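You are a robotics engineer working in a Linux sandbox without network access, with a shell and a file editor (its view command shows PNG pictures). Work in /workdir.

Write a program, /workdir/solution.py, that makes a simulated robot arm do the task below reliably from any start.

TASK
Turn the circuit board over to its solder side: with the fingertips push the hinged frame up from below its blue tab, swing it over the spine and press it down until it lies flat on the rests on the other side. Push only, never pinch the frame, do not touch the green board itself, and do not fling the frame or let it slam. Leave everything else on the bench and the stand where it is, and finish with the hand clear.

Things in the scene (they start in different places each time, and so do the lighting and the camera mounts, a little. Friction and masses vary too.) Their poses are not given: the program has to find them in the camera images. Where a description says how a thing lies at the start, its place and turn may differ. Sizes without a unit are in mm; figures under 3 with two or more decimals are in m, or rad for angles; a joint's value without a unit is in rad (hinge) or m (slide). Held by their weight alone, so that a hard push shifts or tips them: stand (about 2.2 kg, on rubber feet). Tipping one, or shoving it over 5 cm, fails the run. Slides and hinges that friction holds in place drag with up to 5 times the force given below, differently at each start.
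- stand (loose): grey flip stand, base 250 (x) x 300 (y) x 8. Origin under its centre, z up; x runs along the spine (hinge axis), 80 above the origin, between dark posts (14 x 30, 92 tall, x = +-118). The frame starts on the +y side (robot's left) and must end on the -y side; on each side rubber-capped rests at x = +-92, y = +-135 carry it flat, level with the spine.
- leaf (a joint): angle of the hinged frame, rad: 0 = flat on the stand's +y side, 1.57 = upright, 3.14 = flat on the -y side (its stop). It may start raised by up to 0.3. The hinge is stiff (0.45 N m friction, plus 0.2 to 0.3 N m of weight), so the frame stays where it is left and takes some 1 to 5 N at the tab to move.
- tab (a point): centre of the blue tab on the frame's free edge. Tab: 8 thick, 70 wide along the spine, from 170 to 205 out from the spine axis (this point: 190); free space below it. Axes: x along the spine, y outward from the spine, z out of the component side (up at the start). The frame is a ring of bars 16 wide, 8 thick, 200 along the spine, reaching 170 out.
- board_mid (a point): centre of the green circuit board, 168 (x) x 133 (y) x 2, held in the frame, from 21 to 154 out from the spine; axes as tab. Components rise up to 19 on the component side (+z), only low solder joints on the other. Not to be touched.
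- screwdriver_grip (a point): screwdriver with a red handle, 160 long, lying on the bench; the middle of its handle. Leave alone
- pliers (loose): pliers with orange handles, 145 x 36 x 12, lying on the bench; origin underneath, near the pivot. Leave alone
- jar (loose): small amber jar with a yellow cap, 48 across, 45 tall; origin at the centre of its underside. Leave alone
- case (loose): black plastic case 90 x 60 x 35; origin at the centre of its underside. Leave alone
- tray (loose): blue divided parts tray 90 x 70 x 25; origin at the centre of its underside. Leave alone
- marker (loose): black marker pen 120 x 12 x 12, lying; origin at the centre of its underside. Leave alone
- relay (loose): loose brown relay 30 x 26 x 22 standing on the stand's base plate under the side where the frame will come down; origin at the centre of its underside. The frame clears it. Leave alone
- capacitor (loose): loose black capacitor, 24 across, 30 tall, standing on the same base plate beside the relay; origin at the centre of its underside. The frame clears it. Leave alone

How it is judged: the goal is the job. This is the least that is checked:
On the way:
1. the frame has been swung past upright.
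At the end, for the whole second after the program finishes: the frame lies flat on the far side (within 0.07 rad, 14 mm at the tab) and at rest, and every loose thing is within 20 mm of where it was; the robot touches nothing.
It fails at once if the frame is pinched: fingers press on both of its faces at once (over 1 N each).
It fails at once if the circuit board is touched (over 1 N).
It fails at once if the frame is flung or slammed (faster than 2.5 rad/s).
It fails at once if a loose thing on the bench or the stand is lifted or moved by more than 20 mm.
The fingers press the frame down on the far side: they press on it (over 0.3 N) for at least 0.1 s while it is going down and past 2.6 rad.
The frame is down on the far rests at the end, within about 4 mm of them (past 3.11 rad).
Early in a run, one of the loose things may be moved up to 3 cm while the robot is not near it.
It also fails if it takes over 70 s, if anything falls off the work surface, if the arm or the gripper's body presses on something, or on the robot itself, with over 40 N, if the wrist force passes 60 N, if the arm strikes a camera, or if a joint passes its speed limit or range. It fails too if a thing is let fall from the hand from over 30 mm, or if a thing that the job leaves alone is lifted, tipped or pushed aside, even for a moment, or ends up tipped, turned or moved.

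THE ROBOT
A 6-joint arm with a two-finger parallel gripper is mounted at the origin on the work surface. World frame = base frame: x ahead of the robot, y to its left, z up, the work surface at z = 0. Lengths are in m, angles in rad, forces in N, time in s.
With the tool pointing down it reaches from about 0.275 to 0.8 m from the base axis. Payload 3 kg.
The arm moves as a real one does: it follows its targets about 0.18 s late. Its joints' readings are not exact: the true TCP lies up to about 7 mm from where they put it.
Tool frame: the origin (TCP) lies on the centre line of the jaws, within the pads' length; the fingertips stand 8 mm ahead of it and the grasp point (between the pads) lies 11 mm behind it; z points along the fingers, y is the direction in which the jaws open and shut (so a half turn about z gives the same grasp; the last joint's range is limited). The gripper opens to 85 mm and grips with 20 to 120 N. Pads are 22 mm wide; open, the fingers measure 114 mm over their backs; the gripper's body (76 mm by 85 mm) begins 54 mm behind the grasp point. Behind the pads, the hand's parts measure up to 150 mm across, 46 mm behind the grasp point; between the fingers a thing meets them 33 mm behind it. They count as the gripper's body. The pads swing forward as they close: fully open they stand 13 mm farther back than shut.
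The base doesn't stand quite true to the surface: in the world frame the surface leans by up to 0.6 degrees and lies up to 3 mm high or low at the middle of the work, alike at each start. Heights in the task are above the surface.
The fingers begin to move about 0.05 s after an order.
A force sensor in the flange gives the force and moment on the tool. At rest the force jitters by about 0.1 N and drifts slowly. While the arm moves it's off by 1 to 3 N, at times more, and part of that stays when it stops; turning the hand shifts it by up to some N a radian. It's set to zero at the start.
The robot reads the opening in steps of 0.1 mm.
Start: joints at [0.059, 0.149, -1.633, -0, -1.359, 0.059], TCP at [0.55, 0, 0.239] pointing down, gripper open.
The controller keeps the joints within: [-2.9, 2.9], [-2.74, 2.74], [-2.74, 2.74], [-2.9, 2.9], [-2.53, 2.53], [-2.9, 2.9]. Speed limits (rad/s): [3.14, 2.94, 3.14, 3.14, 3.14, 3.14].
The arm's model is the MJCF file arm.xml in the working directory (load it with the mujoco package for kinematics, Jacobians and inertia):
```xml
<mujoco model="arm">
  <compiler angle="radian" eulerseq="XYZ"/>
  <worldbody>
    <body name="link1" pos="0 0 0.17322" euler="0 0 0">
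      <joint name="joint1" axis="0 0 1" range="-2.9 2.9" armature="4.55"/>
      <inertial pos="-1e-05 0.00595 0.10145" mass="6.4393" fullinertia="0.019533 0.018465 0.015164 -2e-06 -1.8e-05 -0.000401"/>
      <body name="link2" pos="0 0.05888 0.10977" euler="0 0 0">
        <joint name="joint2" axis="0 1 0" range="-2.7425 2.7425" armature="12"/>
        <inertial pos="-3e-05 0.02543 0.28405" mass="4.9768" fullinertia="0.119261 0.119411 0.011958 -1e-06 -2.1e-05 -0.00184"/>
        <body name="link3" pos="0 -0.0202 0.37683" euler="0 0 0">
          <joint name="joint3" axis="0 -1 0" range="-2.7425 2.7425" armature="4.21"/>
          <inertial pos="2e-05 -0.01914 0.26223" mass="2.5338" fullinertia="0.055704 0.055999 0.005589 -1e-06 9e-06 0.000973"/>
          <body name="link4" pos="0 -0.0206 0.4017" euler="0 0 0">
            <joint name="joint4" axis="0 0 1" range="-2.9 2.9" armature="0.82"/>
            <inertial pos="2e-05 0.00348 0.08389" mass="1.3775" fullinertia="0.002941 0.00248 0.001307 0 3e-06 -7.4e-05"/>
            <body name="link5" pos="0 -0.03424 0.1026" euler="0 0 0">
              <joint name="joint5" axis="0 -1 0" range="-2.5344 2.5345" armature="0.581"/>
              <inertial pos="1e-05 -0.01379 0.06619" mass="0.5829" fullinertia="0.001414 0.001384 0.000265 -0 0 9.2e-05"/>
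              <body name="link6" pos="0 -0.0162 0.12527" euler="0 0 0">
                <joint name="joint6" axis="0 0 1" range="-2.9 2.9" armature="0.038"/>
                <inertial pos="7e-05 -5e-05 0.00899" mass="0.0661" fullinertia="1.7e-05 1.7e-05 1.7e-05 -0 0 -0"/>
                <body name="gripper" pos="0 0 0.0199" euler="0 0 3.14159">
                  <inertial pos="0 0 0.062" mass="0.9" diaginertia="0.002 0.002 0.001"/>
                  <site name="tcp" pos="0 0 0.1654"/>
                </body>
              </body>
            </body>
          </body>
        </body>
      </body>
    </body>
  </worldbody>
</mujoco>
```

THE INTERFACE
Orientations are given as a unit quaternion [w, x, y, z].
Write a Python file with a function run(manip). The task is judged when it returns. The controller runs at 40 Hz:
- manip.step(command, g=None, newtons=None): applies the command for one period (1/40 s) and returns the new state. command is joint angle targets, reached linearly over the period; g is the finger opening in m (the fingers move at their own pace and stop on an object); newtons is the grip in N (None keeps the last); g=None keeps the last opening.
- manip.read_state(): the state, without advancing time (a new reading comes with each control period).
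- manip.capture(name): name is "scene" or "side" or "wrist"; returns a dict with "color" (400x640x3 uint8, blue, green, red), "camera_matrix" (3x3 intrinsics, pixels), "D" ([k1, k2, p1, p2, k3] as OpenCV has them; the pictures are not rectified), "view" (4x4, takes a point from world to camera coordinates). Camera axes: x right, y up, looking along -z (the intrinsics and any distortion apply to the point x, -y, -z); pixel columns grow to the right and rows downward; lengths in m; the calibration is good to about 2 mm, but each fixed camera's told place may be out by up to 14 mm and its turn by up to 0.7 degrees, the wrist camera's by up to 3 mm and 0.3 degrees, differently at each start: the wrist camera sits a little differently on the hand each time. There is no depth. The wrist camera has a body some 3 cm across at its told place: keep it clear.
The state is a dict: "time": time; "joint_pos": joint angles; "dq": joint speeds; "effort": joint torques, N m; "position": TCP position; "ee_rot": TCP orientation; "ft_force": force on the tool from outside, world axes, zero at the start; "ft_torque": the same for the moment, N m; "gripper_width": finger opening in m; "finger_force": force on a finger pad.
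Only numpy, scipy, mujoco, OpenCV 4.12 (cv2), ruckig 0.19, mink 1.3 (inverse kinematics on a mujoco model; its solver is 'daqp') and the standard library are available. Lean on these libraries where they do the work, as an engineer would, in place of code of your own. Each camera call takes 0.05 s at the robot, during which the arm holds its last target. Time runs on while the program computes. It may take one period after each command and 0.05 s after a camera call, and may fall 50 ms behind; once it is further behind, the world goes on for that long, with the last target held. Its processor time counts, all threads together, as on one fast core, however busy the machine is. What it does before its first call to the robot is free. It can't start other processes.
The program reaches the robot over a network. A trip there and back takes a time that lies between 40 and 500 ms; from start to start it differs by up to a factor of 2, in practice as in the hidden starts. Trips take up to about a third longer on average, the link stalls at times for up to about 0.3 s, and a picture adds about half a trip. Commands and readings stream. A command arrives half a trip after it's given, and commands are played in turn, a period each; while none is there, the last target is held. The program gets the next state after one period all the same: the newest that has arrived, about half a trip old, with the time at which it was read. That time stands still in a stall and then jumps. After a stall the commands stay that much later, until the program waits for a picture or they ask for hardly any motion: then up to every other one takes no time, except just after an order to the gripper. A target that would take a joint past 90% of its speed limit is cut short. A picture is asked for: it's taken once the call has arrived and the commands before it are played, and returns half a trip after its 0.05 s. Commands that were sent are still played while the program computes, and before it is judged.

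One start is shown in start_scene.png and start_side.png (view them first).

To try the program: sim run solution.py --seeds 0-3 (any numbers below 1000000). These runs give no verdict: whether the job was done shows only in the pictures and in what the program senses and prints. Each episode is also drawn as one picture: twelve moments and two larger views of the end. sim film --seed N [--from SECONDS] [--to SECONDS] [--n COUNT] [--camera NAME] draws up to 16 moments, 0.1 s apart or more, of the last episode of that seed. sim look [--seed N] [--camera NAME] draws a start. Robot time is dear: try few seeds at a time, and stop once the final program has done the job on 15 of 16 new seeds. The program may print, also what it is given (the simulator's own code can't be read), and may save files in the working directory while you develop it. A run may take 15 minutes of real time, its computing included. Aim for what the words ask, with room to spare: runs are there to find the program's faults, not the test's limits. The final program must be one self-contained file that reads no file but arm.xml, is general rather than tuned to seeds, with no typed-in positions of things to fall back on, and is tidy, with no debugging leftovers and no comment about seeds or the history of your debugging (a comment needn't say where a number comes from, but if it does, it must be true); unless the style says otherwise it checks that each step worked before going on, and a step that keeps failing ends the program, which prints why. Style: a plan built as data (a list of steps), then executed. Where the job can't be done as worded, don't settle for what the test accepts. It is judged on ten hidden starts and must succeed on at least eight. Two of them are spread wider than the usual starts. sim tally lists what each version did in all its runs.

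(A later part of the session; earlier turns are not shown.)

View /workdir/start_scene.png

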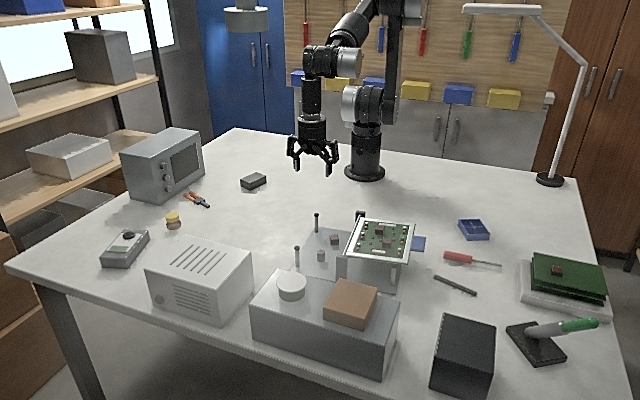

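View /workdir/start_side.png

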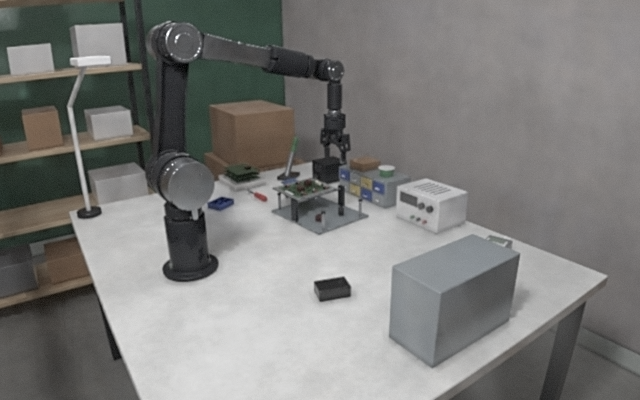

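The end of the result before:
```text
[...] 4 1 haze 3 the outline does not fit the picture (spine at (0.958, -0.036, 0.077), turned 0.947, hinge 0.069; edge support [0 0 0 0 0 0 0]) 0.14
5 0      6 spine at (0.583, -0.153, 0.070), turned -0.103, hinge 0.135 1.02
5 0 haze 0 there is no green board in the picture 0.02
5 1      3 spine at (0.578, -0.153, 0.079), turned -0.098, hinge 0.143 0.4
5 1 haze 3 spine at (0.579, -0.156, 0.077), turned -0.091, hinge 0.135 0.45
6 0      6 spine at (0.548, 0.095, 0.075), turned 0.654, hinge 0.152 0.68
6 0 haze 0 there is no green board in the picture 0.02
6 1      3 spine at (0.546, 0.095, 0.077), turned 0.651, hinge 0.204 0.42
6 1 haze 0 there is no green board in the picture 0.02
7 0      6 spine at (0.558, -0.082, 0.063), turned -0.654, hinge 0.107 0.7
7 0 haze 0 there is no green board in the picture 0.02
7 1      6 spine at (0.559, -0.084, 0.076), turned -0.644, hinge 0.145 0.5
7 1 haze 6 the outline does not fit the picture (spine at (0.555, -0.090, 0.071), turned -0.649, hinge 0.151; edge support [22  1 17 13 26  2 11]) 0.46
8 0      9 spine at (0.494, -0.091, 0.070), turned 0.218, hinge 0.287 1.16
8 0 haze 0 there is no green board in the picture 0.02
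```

```bash
cd /workdir; md5sum solution.py; sim run solution.py --seeds 2000-2005 | grep -v -E 'lift the|stand clear|drawn' 
```

```text
f15f636423463037b17e7cc85dc85465  solution.py
seed 2000: ran (36.26 s, 0.73 s of it while the program computed)
  peaks (forces smoothed over 0.04 s; joint_speed as a share of its limit): {'wrist_N': 14.69, 'joint_speed': 0.37}
  printed:
     2.3 s  find the stand: spine at (0.571, 0.022, 0.077), turned 0.218, hinge 0.105
     6.0 s  line up beside the tab: spine at (0.569, 0.024, 0.078), turned 0.215, hinge 0.162; entering at pitch 0.63, skew 0.00
    10.4 s  slide under the tab: spine at (0.568, 0.024, 0.078), turned 0.213, hinge 0.162
    20.1 s  swing the frame over: 2.2 N on a pad, blueness at the tab 100%
    28.7 s  press it onto the rests: rests felt -3.1 mm from the expected height
    32.5 s  check that it lies flat: spine at (0.567, 0.022, 0.077), turned 0.220, hinge 3.137; the stand seems 3 mm off
    The board lies solder side up.
seed 2001: ran (35.45 s, 0.29 s of it while the program computed)
  peaks (forces smoothed over 0.04 s; joint_speed as a share of its limit): {'wrist_N': 17.91, 'joint_speed': 0.37}
  printed:
     2.3 s  find the stand: spine at (0.575, 0.013, 0.074), turned 0.662, hinge 0.098
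     6.2 s  line up beside the tab: spine at (0.576, 0.013, 0.074), turned 0.659, hinge 0.139; entering at pitch 0.63, skew 0.00
    10.3 s  slide under the tab: spine at (0.575, 0.013, 0.074), turned 0.656, hinge 0.142
    20.1 s  swing the frame over: 2.0 N on a pad, blueness at the tab 100%
    27.6 s  press it onto the rests: rests felt +0.8 mm from the expected height
    31.7 s  check that it lies flat: spine at (0.575, 0.011, 0.071), turned 0.675, hinge 3.128; the stand seems 3 mm off
    The board lies solder side up.
seed 2002: ran (36.11 s, 0.57 s of it while the program computed)
  peaks (forces smoothed over 0.04 s; joint_speed as a share of its limit): {'wrist_N': 15.98, 'joint_speed': 0.35}
  printed:
     2.3 s  find the stand: spine at (0.524, 0.138, 0.071), turned -0.294, hinge 0.005
     6.2 s  line up beside the tab: spine at (0.525, 0.135, 0.076), turned -0.288, hinge 0.017; entering at pitch 0.63, skew 0.52
    10.6 s  slide under the tab: spine at (0.524, 0.135, 0.076), turned -0.291, hinge 0.015
    20.7 s  swing the frame over: 2.0 N on a pad, blueness at the tab 96%
    28.5 s  press it onto the rests: rests felt -1.1 mm from the expected height
    32.4 s  check that it lies flat: spine at (0.523, 0.133, 0.075), turned -0.289, hinge 3.136; the stand seems 2 mm off
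    The board lies solder side up.
seed 2003: ran (35.38 s, 0.42 s of it while the program computed)
  peaks (forces smoothed over 0.04 s; joint_speed as a share of its limit): {'wrist_N': 13.77, 'joint_speed': 0.37}
  printed:
     2.3 s  find the stand: spine at (0.479, 0.030, 0.072), turned 0.304, hinge 0.017
     6.2 s  line up beside the tab: spine at (0.481, 0.028, 0.074), turned 0.302, hinge 0.039; entering at pitch 0.63, skew 0.00
    10.5 s  slide under the tab: spine at (0.480, 0.027, 0.074), turned 0.300, hinge 0.040
    20.6 s  swing the frame over: 1.4 N on a pad, blueness at the tab 100%
    27.6 s  press it onto the rests: rests felt +0.9 mm from the expected height
    31.6 s  check that it lies flat: spine at (0.480, 0.027, 0.073), turned 0.308, hinge 3.136; the stand seems 2 mm off
    The board lies solder side up.
seed 2004: ran (37.72 s, 0.75 s of it while the program computed)
  peaks (forces smoothed over 0.04 s; joint_speed as a share of its limit): {'wrist_N': 12.55, 'joint_speed': 0.37}
  printed:
     2.4 s  find the stand: spine at (0.520, -0.036, 0.070), turned 0.387, hinge 0.142
     8.0 s  line up beside the tab: spine at (0.520, -0.037, 0.076), turned 0.383, hinge 0.214; entering at pitch 0.63, skew 0.00
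    12.3 s  slide under the tab: spine at (0.519, -0.037, 0.076), turned 0.380, hinge 0.219
    21.9 s  swing the frame over: 1.2 N on a pad, blueness at the tab 100%
    29.8 s  press it onto the rests: rests felt -1.3 mm from the expected height
    33.9 s  check that it lies flat: spine at (0.519, -0.039, 0.075), turned 0.386, hinge 3.140; the stand seems 3 mm off
    The board lies solder side up.
seed 2005: ran (36.58 s, 0.52 s of it while the program computed)
  peaks (forces smoothed over 0.04 s; joint_speed as a share of its limit): {'wrist_N': 11.14, 'joint_speed': 0.38}
  printed:
     2.3 s  find the stand: spine at (0.531, 0.017, 0.072), turned 0.328, hinge 0.133
     6.0 s  line up beside the tab: spine at (0.526, 0.019, 0.080), turned 0.328, hinge 0.125; entering at pitch 0.63, skew 0.00
    10.2 s  slide under the tab: spine at (0.526, 0.019, 0.080), turned 0.325, hinge 0.126
    19.7 s  swing the frame over: 0.7 N on a pad, blueness at the tab 100%
    29.1 s  press it onto the rests: rests felt -5.2 mm from the expected height
    32.9 s  check that it lies flat: spine at (0.525, 0.018, 0.077), turned 0.330, hinge 3.133; the stand seems 4 mm off
    The board lies solder side up.
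6 run
```

```bash
cd /workdir; sim run solution.py --seeds 2006-2010 | grep -v -E 'lift the|stand clear|drawn|printed'; sim run solution.py --seeds 2011-2015 | grep -v -E 'lift the|stand clear|drawn|printed'
python -c "
import cv2,numpy as np,glob
Is=[cv2.putText(cv2.resize(cv2.imread(glob.glob(f'pics/film_*_{s}.png')[0])[675:],(640,240),interpolation=cv2.INTER_AREA),str(s),(3,30),0,.6,(0,0,255),2) for s in range(2000,2016)]
Is+=[Is[0]*0]*2
cv2.imwrite('dev/m.png',np.vstack([np.hstack(Is[i:i+3]) for i in range(0,18,3)]))
D=[]
for s in range(2000,2016):
    I=cv2.imread(glob.glob(f'pics/film_*_{s}.png')[0]); a=I[:225,:300]; b=I[450:675,900:1200]
    D.append(cv2.resize(np.dstack([cv2.cvtColor(x,6) for x in (a,a,b)])[60:200],(480,224),interpolation=cv2.INTER_CUBIC))
cv2.imwrite('dev/p.png',np.vstack([np.hstack(D[i:i+4]) for i in range(0,16,4)]))"
```

View /workdir/dev/m.png

View /workdir/dev/p.png

```text
seed 2006: ran (35.51 s, 0.46 s of it while the program computed)
  peaks (forces smoothed over 0.04 s; joint_speed as a share of its limit): {'wrist_N': 14.74, 'joint_speed': 0.37}
     2.4 s  find the stand: spine at (0.535, 0.107, 0.072), turned 0.263, hinge 0.016
     6.2 s  line up beside the tab: spine at (0.538, 0.106, 0.075), turned 0.265, hinge 0.024; entering at pitch 0.63, skew 0.00
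    10.5 s  slide under the tab: spine at (0.538, 0.105, 0.075), turned 0.265, hinge 0.022
    20.6 s  swing the frame over: 2.0 N on a pad, blueness at the tab 100%
    28.1 s  press it onto the rests: rests felt -0.5 mm from the expected height
    31.9 s  check that it lies flat: spine at (0.536, 0.104, 0.074), turned 0.269, hinge 3.138; the stand seems 2 mm off
    The board lies solder side up.
seed 2007: ran (35.82 s, 0.47 s of it while the program computed)
  peaks (forces smoothed over 0.04 s; joint_speed as a share of its limit): {'wrist_N': 15.92, 'joint_speed': 0.38}
     2.3 s  find the stand: spine at (0.457, -0.055, 0.071), turned -0.263, hinge 0.049
     6.1 s  line up beside the tab: spine at (0.455, -0.049, 0.077), turned -0.267, hinge 0.055; entering at pitch 0.63, skew 0.00
    10.3 s  slide under the tab: spine at (0.455, -0.050, 0.076), turned -0.267, hinge 0.056
    20.3 s  swing the frame over: 1.9 N on a pad, blueness at the tab 100%
    28.1 s  press it onto the rests: rests felt -1.0 mm from the expected height
    32.1 s  check that it lies flat: spine at (0.453, -0.051, 0.074), turned -0.262, hinge 3.136; the stand seems 3 mm off
    The board lies solder side up.
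seed 2008: ran (35.18 s, 0.4 s of it while the program computed)
  peaks (forces smoothed over 0.04 s; joint_speed as a share of its limit): {'wrist_N': 14.59, 'joint_speed': 0.38}
     2.3 s  find the stand: spine at (0.540, -0.095, 0.072), turned -0.310, hinge -0.022
     5.9 s  line up beside the tab: spine at (0.541, -0.091, 0.076), turned -0.312, hinge 0.016; entering at pitch 0.63, skew 0.09
    10.1 s  slide under the tab: spine at (0.540, -0.091, 0.076), turned -0.314, hinge 0.017
    20.2 s  swing the frame over: 1.7 N on a pad, blueness at the tab 98%
    27.7 s  press it onto the rests: rests felt -0.5 mm from the expected height
    31.5 s  check that it lies flat: spine at (0.539, -0.093, 0.074), turned -0.309, hinge 3.136; the stand seems 3 mm off
    The board lies solder side up.
seed 2009: ran (35.21 s, 0.43 s of it while the program computed)
  peaks (forces smoothed over 0.04 s; joint_speed as a share of its limit): {'wrist_N': 17.77, 'joint_speed': 0.38}
     2.3 s  find the stand: spine at (0.422, -0.092, 0.072), turned -0.328, hinge 0.050
     6.1 s  line up beside the tab: spine at (0.424, -0.088, 0.075), turned -0.337, hinge 0.077; entering at pitch 0.63, skew 0.00
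    10.3 s  slide under the tab: spine at (0.424, -0.088, 0.075), turned -0.339, hinge 0.081
    20.3 s  swing the frame over: 2.2 N on a pad, blueness at the tab 100%
    27.6 s  press it onto the rests: rests felt +0.2 mm from the expected height
    31.5 s  check that it lies flat: spine at (0.423, -0.088, 0.074), turned -0.331, hinge 3.140; the stand seems 1 mm off
    The board lies solder side up.
seed 2010: ran (35.43 s, 0.42 s of it while the program computed)
  peaks (forces smoothed over 0.04 s; joint_speed as a share of its limit): {'wrist_N': 13.64, 'joint_speed': 0.35}
     2.3 s  find the stand: spine at (0.612, 0.113, 0.074), turned 0.096, hinge 0.032
     6.3 s  line up beside the tab: spine at (0.613, 0.111, 0.075), turned 0.099, hinge 0.053; entering at pitch 0.63, skew 0.17
    10.7 s  slide under the tab: spine at (0.612, 0.111, 0.074), turned 0.095, hinge 0.057
    20.5 s  swing the frame over: 1.9 N on a pad, blueness at the tab 100%
    27.6 s  press it onto the rests: rests felt +0.8 mm from the expected height
    31.6 s  check that it lies flat: spine at (0.610, 0.109, 0.073), turned 0.100, hinge 3.132; the stand seems 2 mm off
    The board lies solder side up.
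5 run
seed 2011: ran (36.33 s, 0.73 s of it while the program computed)
  peaks (forces smoothed over 0.04 s; joint_speed as a share of its limit): {'wrist_N': 11.13, 'joint_speed': 0.37}
     2.3 s  find the stand: spine at (0.621, -0.076, 0.069), turned -0.028, hinge 0.070
     7.2 s  line up beside the tab: spine at (0.617, -0.076, 0.076), turned -0.028, hinge 0.110; entering at pitch 0.63, skew 0.00
    11.4 s  slide under the tab: spine at (0.617, -0.076, 0.076), turned -0.028, hinge 0.114
    21.1 s  swing the frame over: 1.0 N on a pad, blueness at the tab 100%
    28.8 s  press it onto the rests: rests felt -0.8 mm from the expected height
    32.6 s  check that it lies flat: spine at (0.615, -0.078, 0.072), turned -0.028, hinge 3.127; the stand seems 4 mm off
    The board lies solder side up.
seed 2012: ran (35.72 s, 0.56 s of it while the program computed)
  peaks (forces smoothed over 0.04 s; joint_speed as a share of its limit): {'wrist_N': 16.7, 'joint_speed': 0.38}
     2.3 s  find the stand: spine at (0.472, -0.035, 0.074), turned -0.233, hinge 0.077
     6.1 s  line up beside the tab: spine at (0.474, -0.033, 0.078), turned -0.232, hinge 0.099; entering at pitch 0.63, skew 0.00
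    10.2 s  slide under the tab: spine at (0.473, -0.033, 0.077), turned -0.234, hinge 0.105
    19.9 s  swing the frame over: 2.2 N on a pad, blueness at the tab 100%
    27.9 s  press it onto the rests: rests felt -1.8 mm from the expected height
    32.0 s  check that it lies flat: spine at (0.471, -0.035, 0.076), turned -0.231, hinge 3.139; the stand seems 3 mm off
    The board lies solder side up.
seed 2013: ran (35.81 s, 0.42 s of it while the program computed)
  peaks (forces smoothed over 0.04 s; joint_speed as a share of its limit): {'wrist_N': 12.18, 'joint_speed': 0.37}
     2.4 s  find the stand: spine at (0.521, -0.156, 0.071), turned -0.209, hinge 0.121
     6.0 s  line up beside the tab: spine at (0.516, -0.153, 0.079), turned -0.215, hinge 0.142; entering at pitch 0.63, skew 0.00
    10.2 s  slide under the tab: spine at (0.516, -0.154, 0.078), turned -0.215, hinge 0.144
    19.9 s  swing the frame over: 1.3 N on a pad, blueness at the tab 100%
    28.4 s  press it onto the rests: rests felt -3.0 mm from the expected height
    32.2 s  check that it lies flat: spine at (0.513, -0.156, 0.075), turned -0.208, hinge 3.134; the stand seems 4 mm off
    The board lies solder side up.
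seed 2014: ran (36.53 s, 0.98 s of it while the program computed)
  peaks (forces smoothed over 0.04 s; joint_speed as a share of its limit): {'wrist_N': 16.29, 'joint_speed': 0.38}
     2.3 s  find the stand: spine at (0.549, 0.107, 0.070), turned -0.156, hinge 0.193
     7.8 s  line up beside the tab: spine at (0.549, 0.105, 0.074), turned -0.160, hinge 0.252; entering at pitch 0.63, skew 0.35
    12.3 s  slide under the tab: spine at (0.548, 0.106, 0.074), turned -0.165, hinge 0.253
    21.7 s  swing the frame over: 2.1 N on a pad, blueness at the tab 100%
    28.8 s  press it onto the rests: rests felt +1.0 mm from the expected height
    32.7 s  check that it lies flat: spine at (0.546, 0.102, 0.069), turned -0.156, hinge 3.122; the stand seems 7 mm off
    The board lies solder side up.
seed 2015: ran (34.69 s, 0.43 s of it while the program computed)
  peaks (forces smoothed over 0.04 s; joint_speed as a share of its limit): {'wrist_N': 13.81, 'joint_speed': 0.38}
     2.3 s  find the stand: spine at (0.577, -0.127, 0.070), turned 0.377, hinge 0.256
     6.0 s  line up beside the tab: spine at (0.579, -0.125, 0.075), turned 0.382, hinge 0.267; entering at pitch 0.63, skew 0.00
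    10.0 s  slide under the tab: spine at (0.578, -0.126, 0.075), turned 0.382, hinge 0.265
    19.4 s  swing the frame over: 2.1 N on a pad, blueness at the tab 100%
    26.9 s  press it onto the rests: rests felt +0.2 mm from the expected height
    30.9 s  check that it lies flat: spine at (0.577, -0.127, 0.073), turned 0.384, hinge 3.131; the stand seems 3 mm off
    The board lies solder side up.
5 run
```

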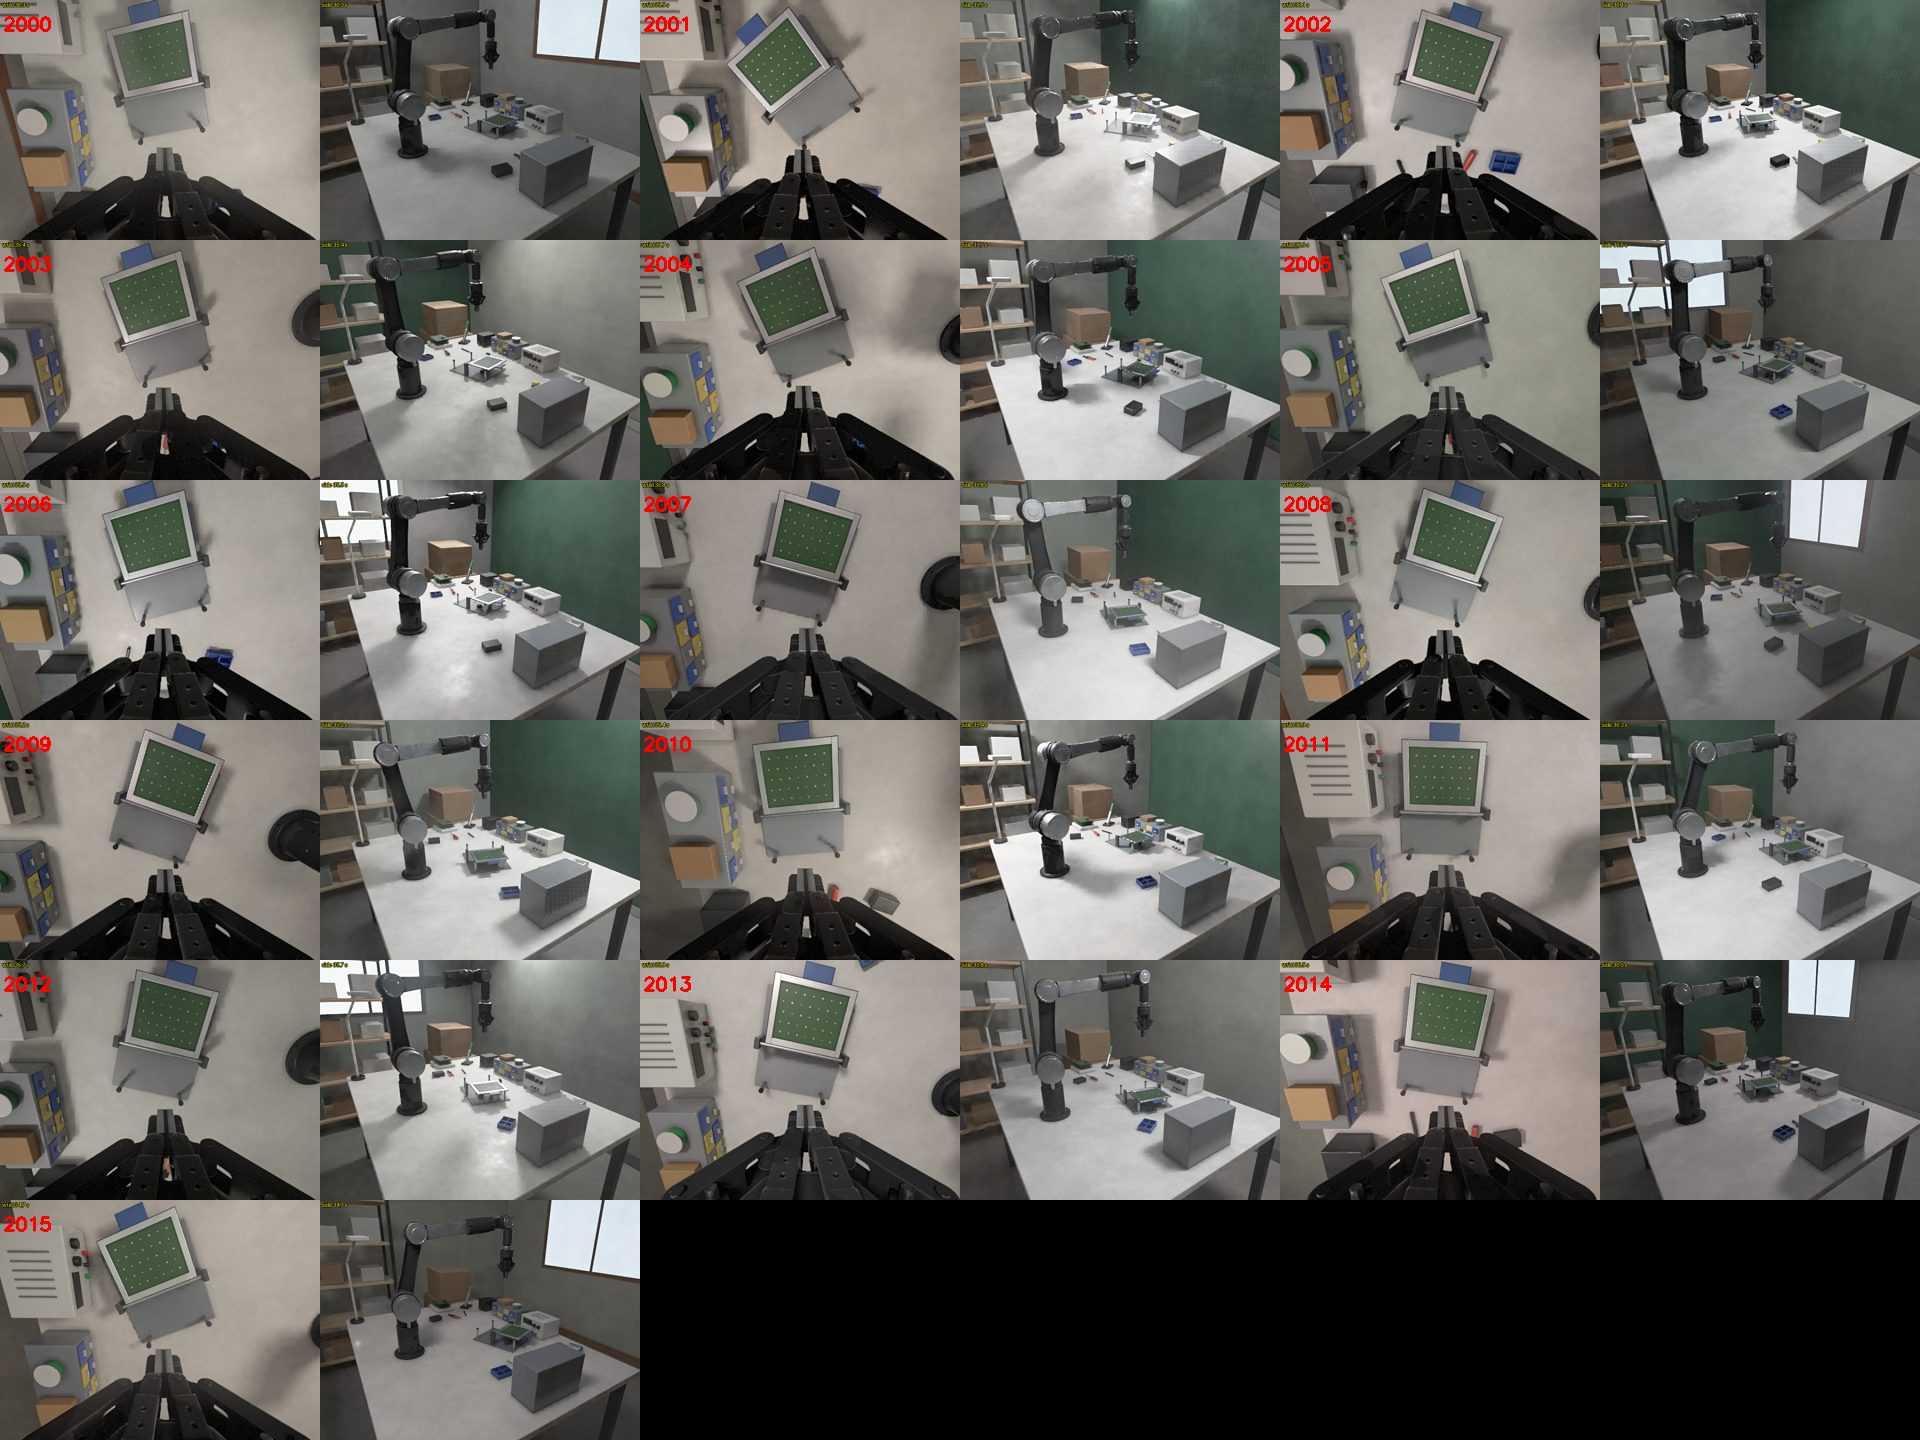

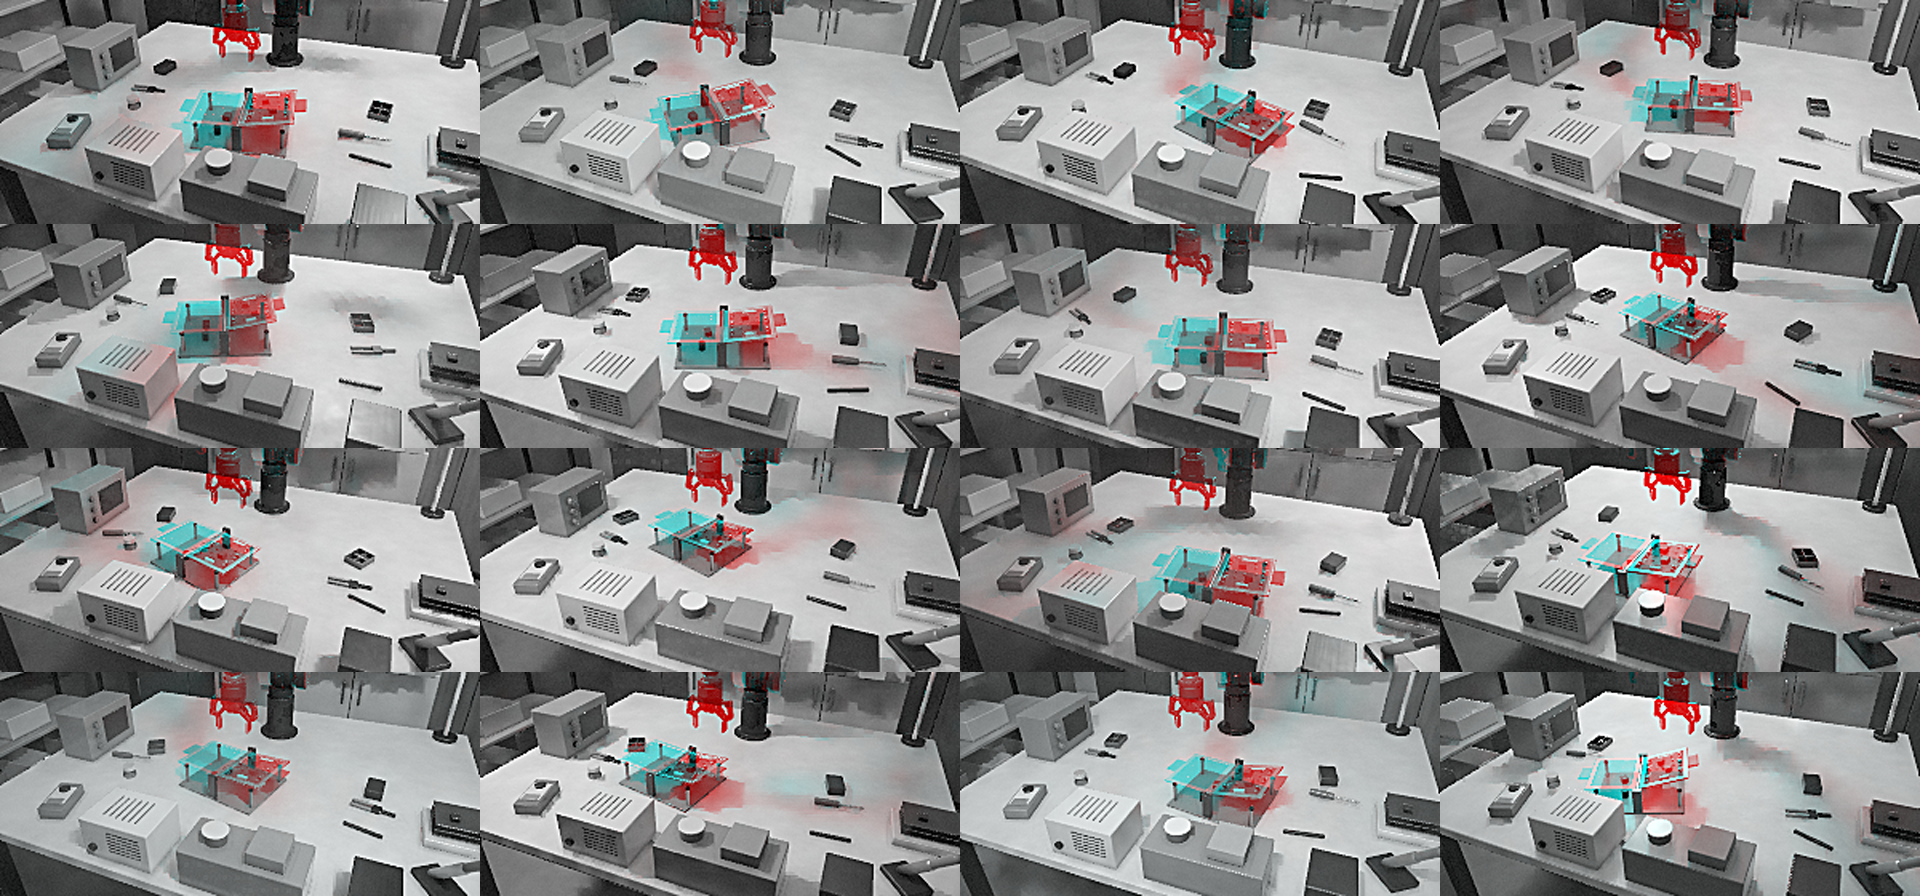

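```bash
cd /workdir; p=$(sim film --seed 2013 --from 0 --to 35.5 --n 2 --camera scene | sed 's/picture: //'); python -c "
import cv2,numpy as np
I=cv2.imread('$p');w=I.shape[1]//2
cv2.imwrite('dev/p.png',cv2.resize(np.hstack([I[160:320,150:400],I[160:320,w+150:w+400]]),None,fx=3.6,fy=3.6,interpolation=cv2.INTER_CUBIC))"; sim tally; md5sum solution.py; grep -n -i -E 'seed|debug|open\(|pickle' solution.py; wc -l solution.py
```

View /workdir/dev/p.png

```text
version 1, dev/probe.py: 1 runs, on seeds 2; peak wrist force 1 N, highest fall 0 mm, largest shift of a thing to be left alone 0 mm
version 2, dev/try.py: 1 runs, on seeds 2; peak wrist force 2 N, highest fall 0 mm, largest shift of a thing to be left alone 0 mm
version 3, dev/try.py: 1 runs, on seeds 2; peak wrist force 16 N, highest fall 0 mm, largest shift of a thing to be left alone 0 mm
version 4, dev/try.py: 3 runs, on seeds 9,15,31; peak wrist force 17 N, highest fall 0 mm, largest shift of a thing to be left alone 0 mm
version 5, dev/try.py: 1 runs, on seeds 46; peak wrist force 15 N, highest fall 0 mm, largest shift of a thing to be left alone 0 mm
version 6, dev/try.py: 1 runs, on seeds 37; peak wrist force 12 N, highest fall 0 mm, largest shift of a thing to be left alone 0 mm
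version 7, dev/try.py: 1 runs, on seeds 4; peak wrist force 16 N, highest fall 0 mm, largest shift of a thing to be left alone 0 mm
version 8, solution.py: 4 runs, on seeds 1000-1003; peak wrist force 17 N, highest fall 0 mm, largest shift of a thing to be left alone 1 mm
version 9, dev/try.py: 1 runs, on seeds 1001; peak wrist force 1 N, highest fall 0 mm, largest shift of a thing to be left alone 0 mm
version 10, solution.py as it stands: 16 runs, on seeds 2000-2015; peak wrist force 18 N, highest fall 0 mm, largest shift of a thing to be left alone 1 mm
f15f636423463037b17e7cc85dc85465  solution.py
620 solution.py
```

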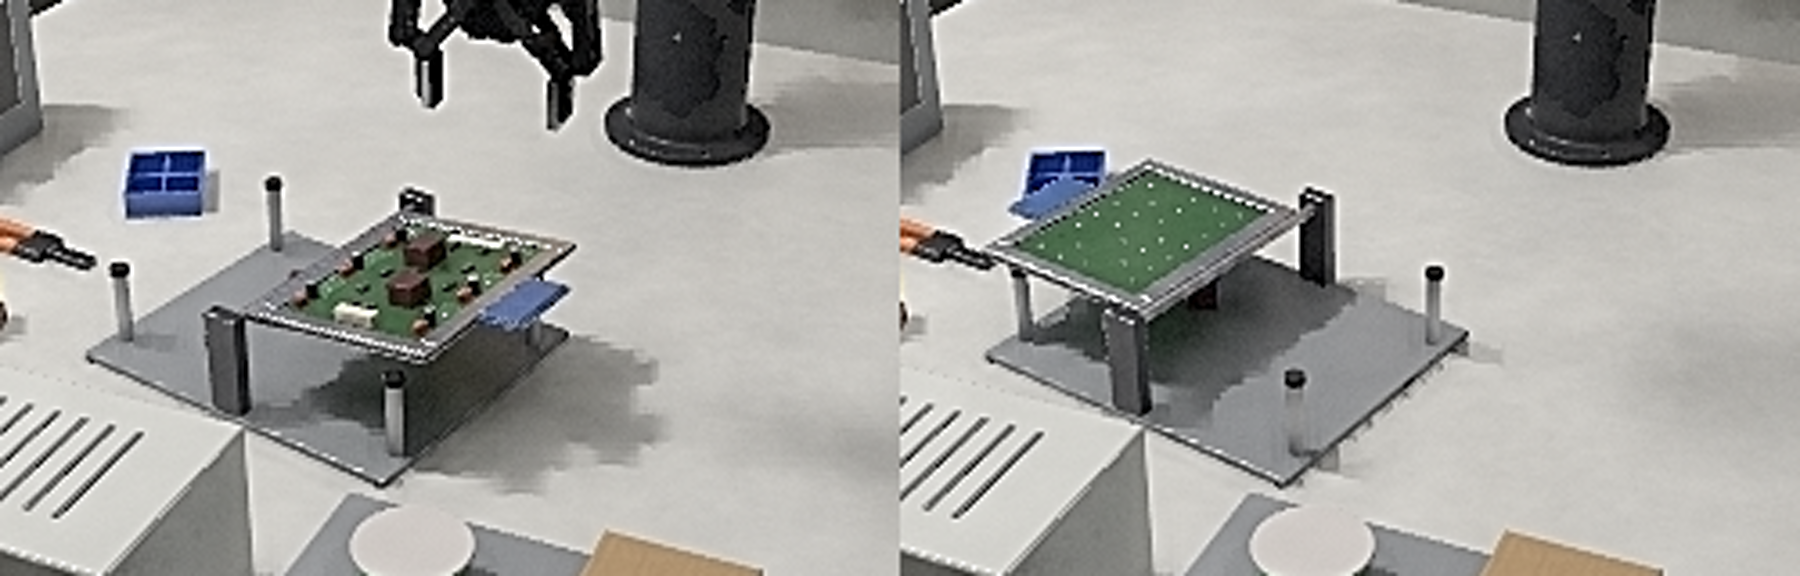

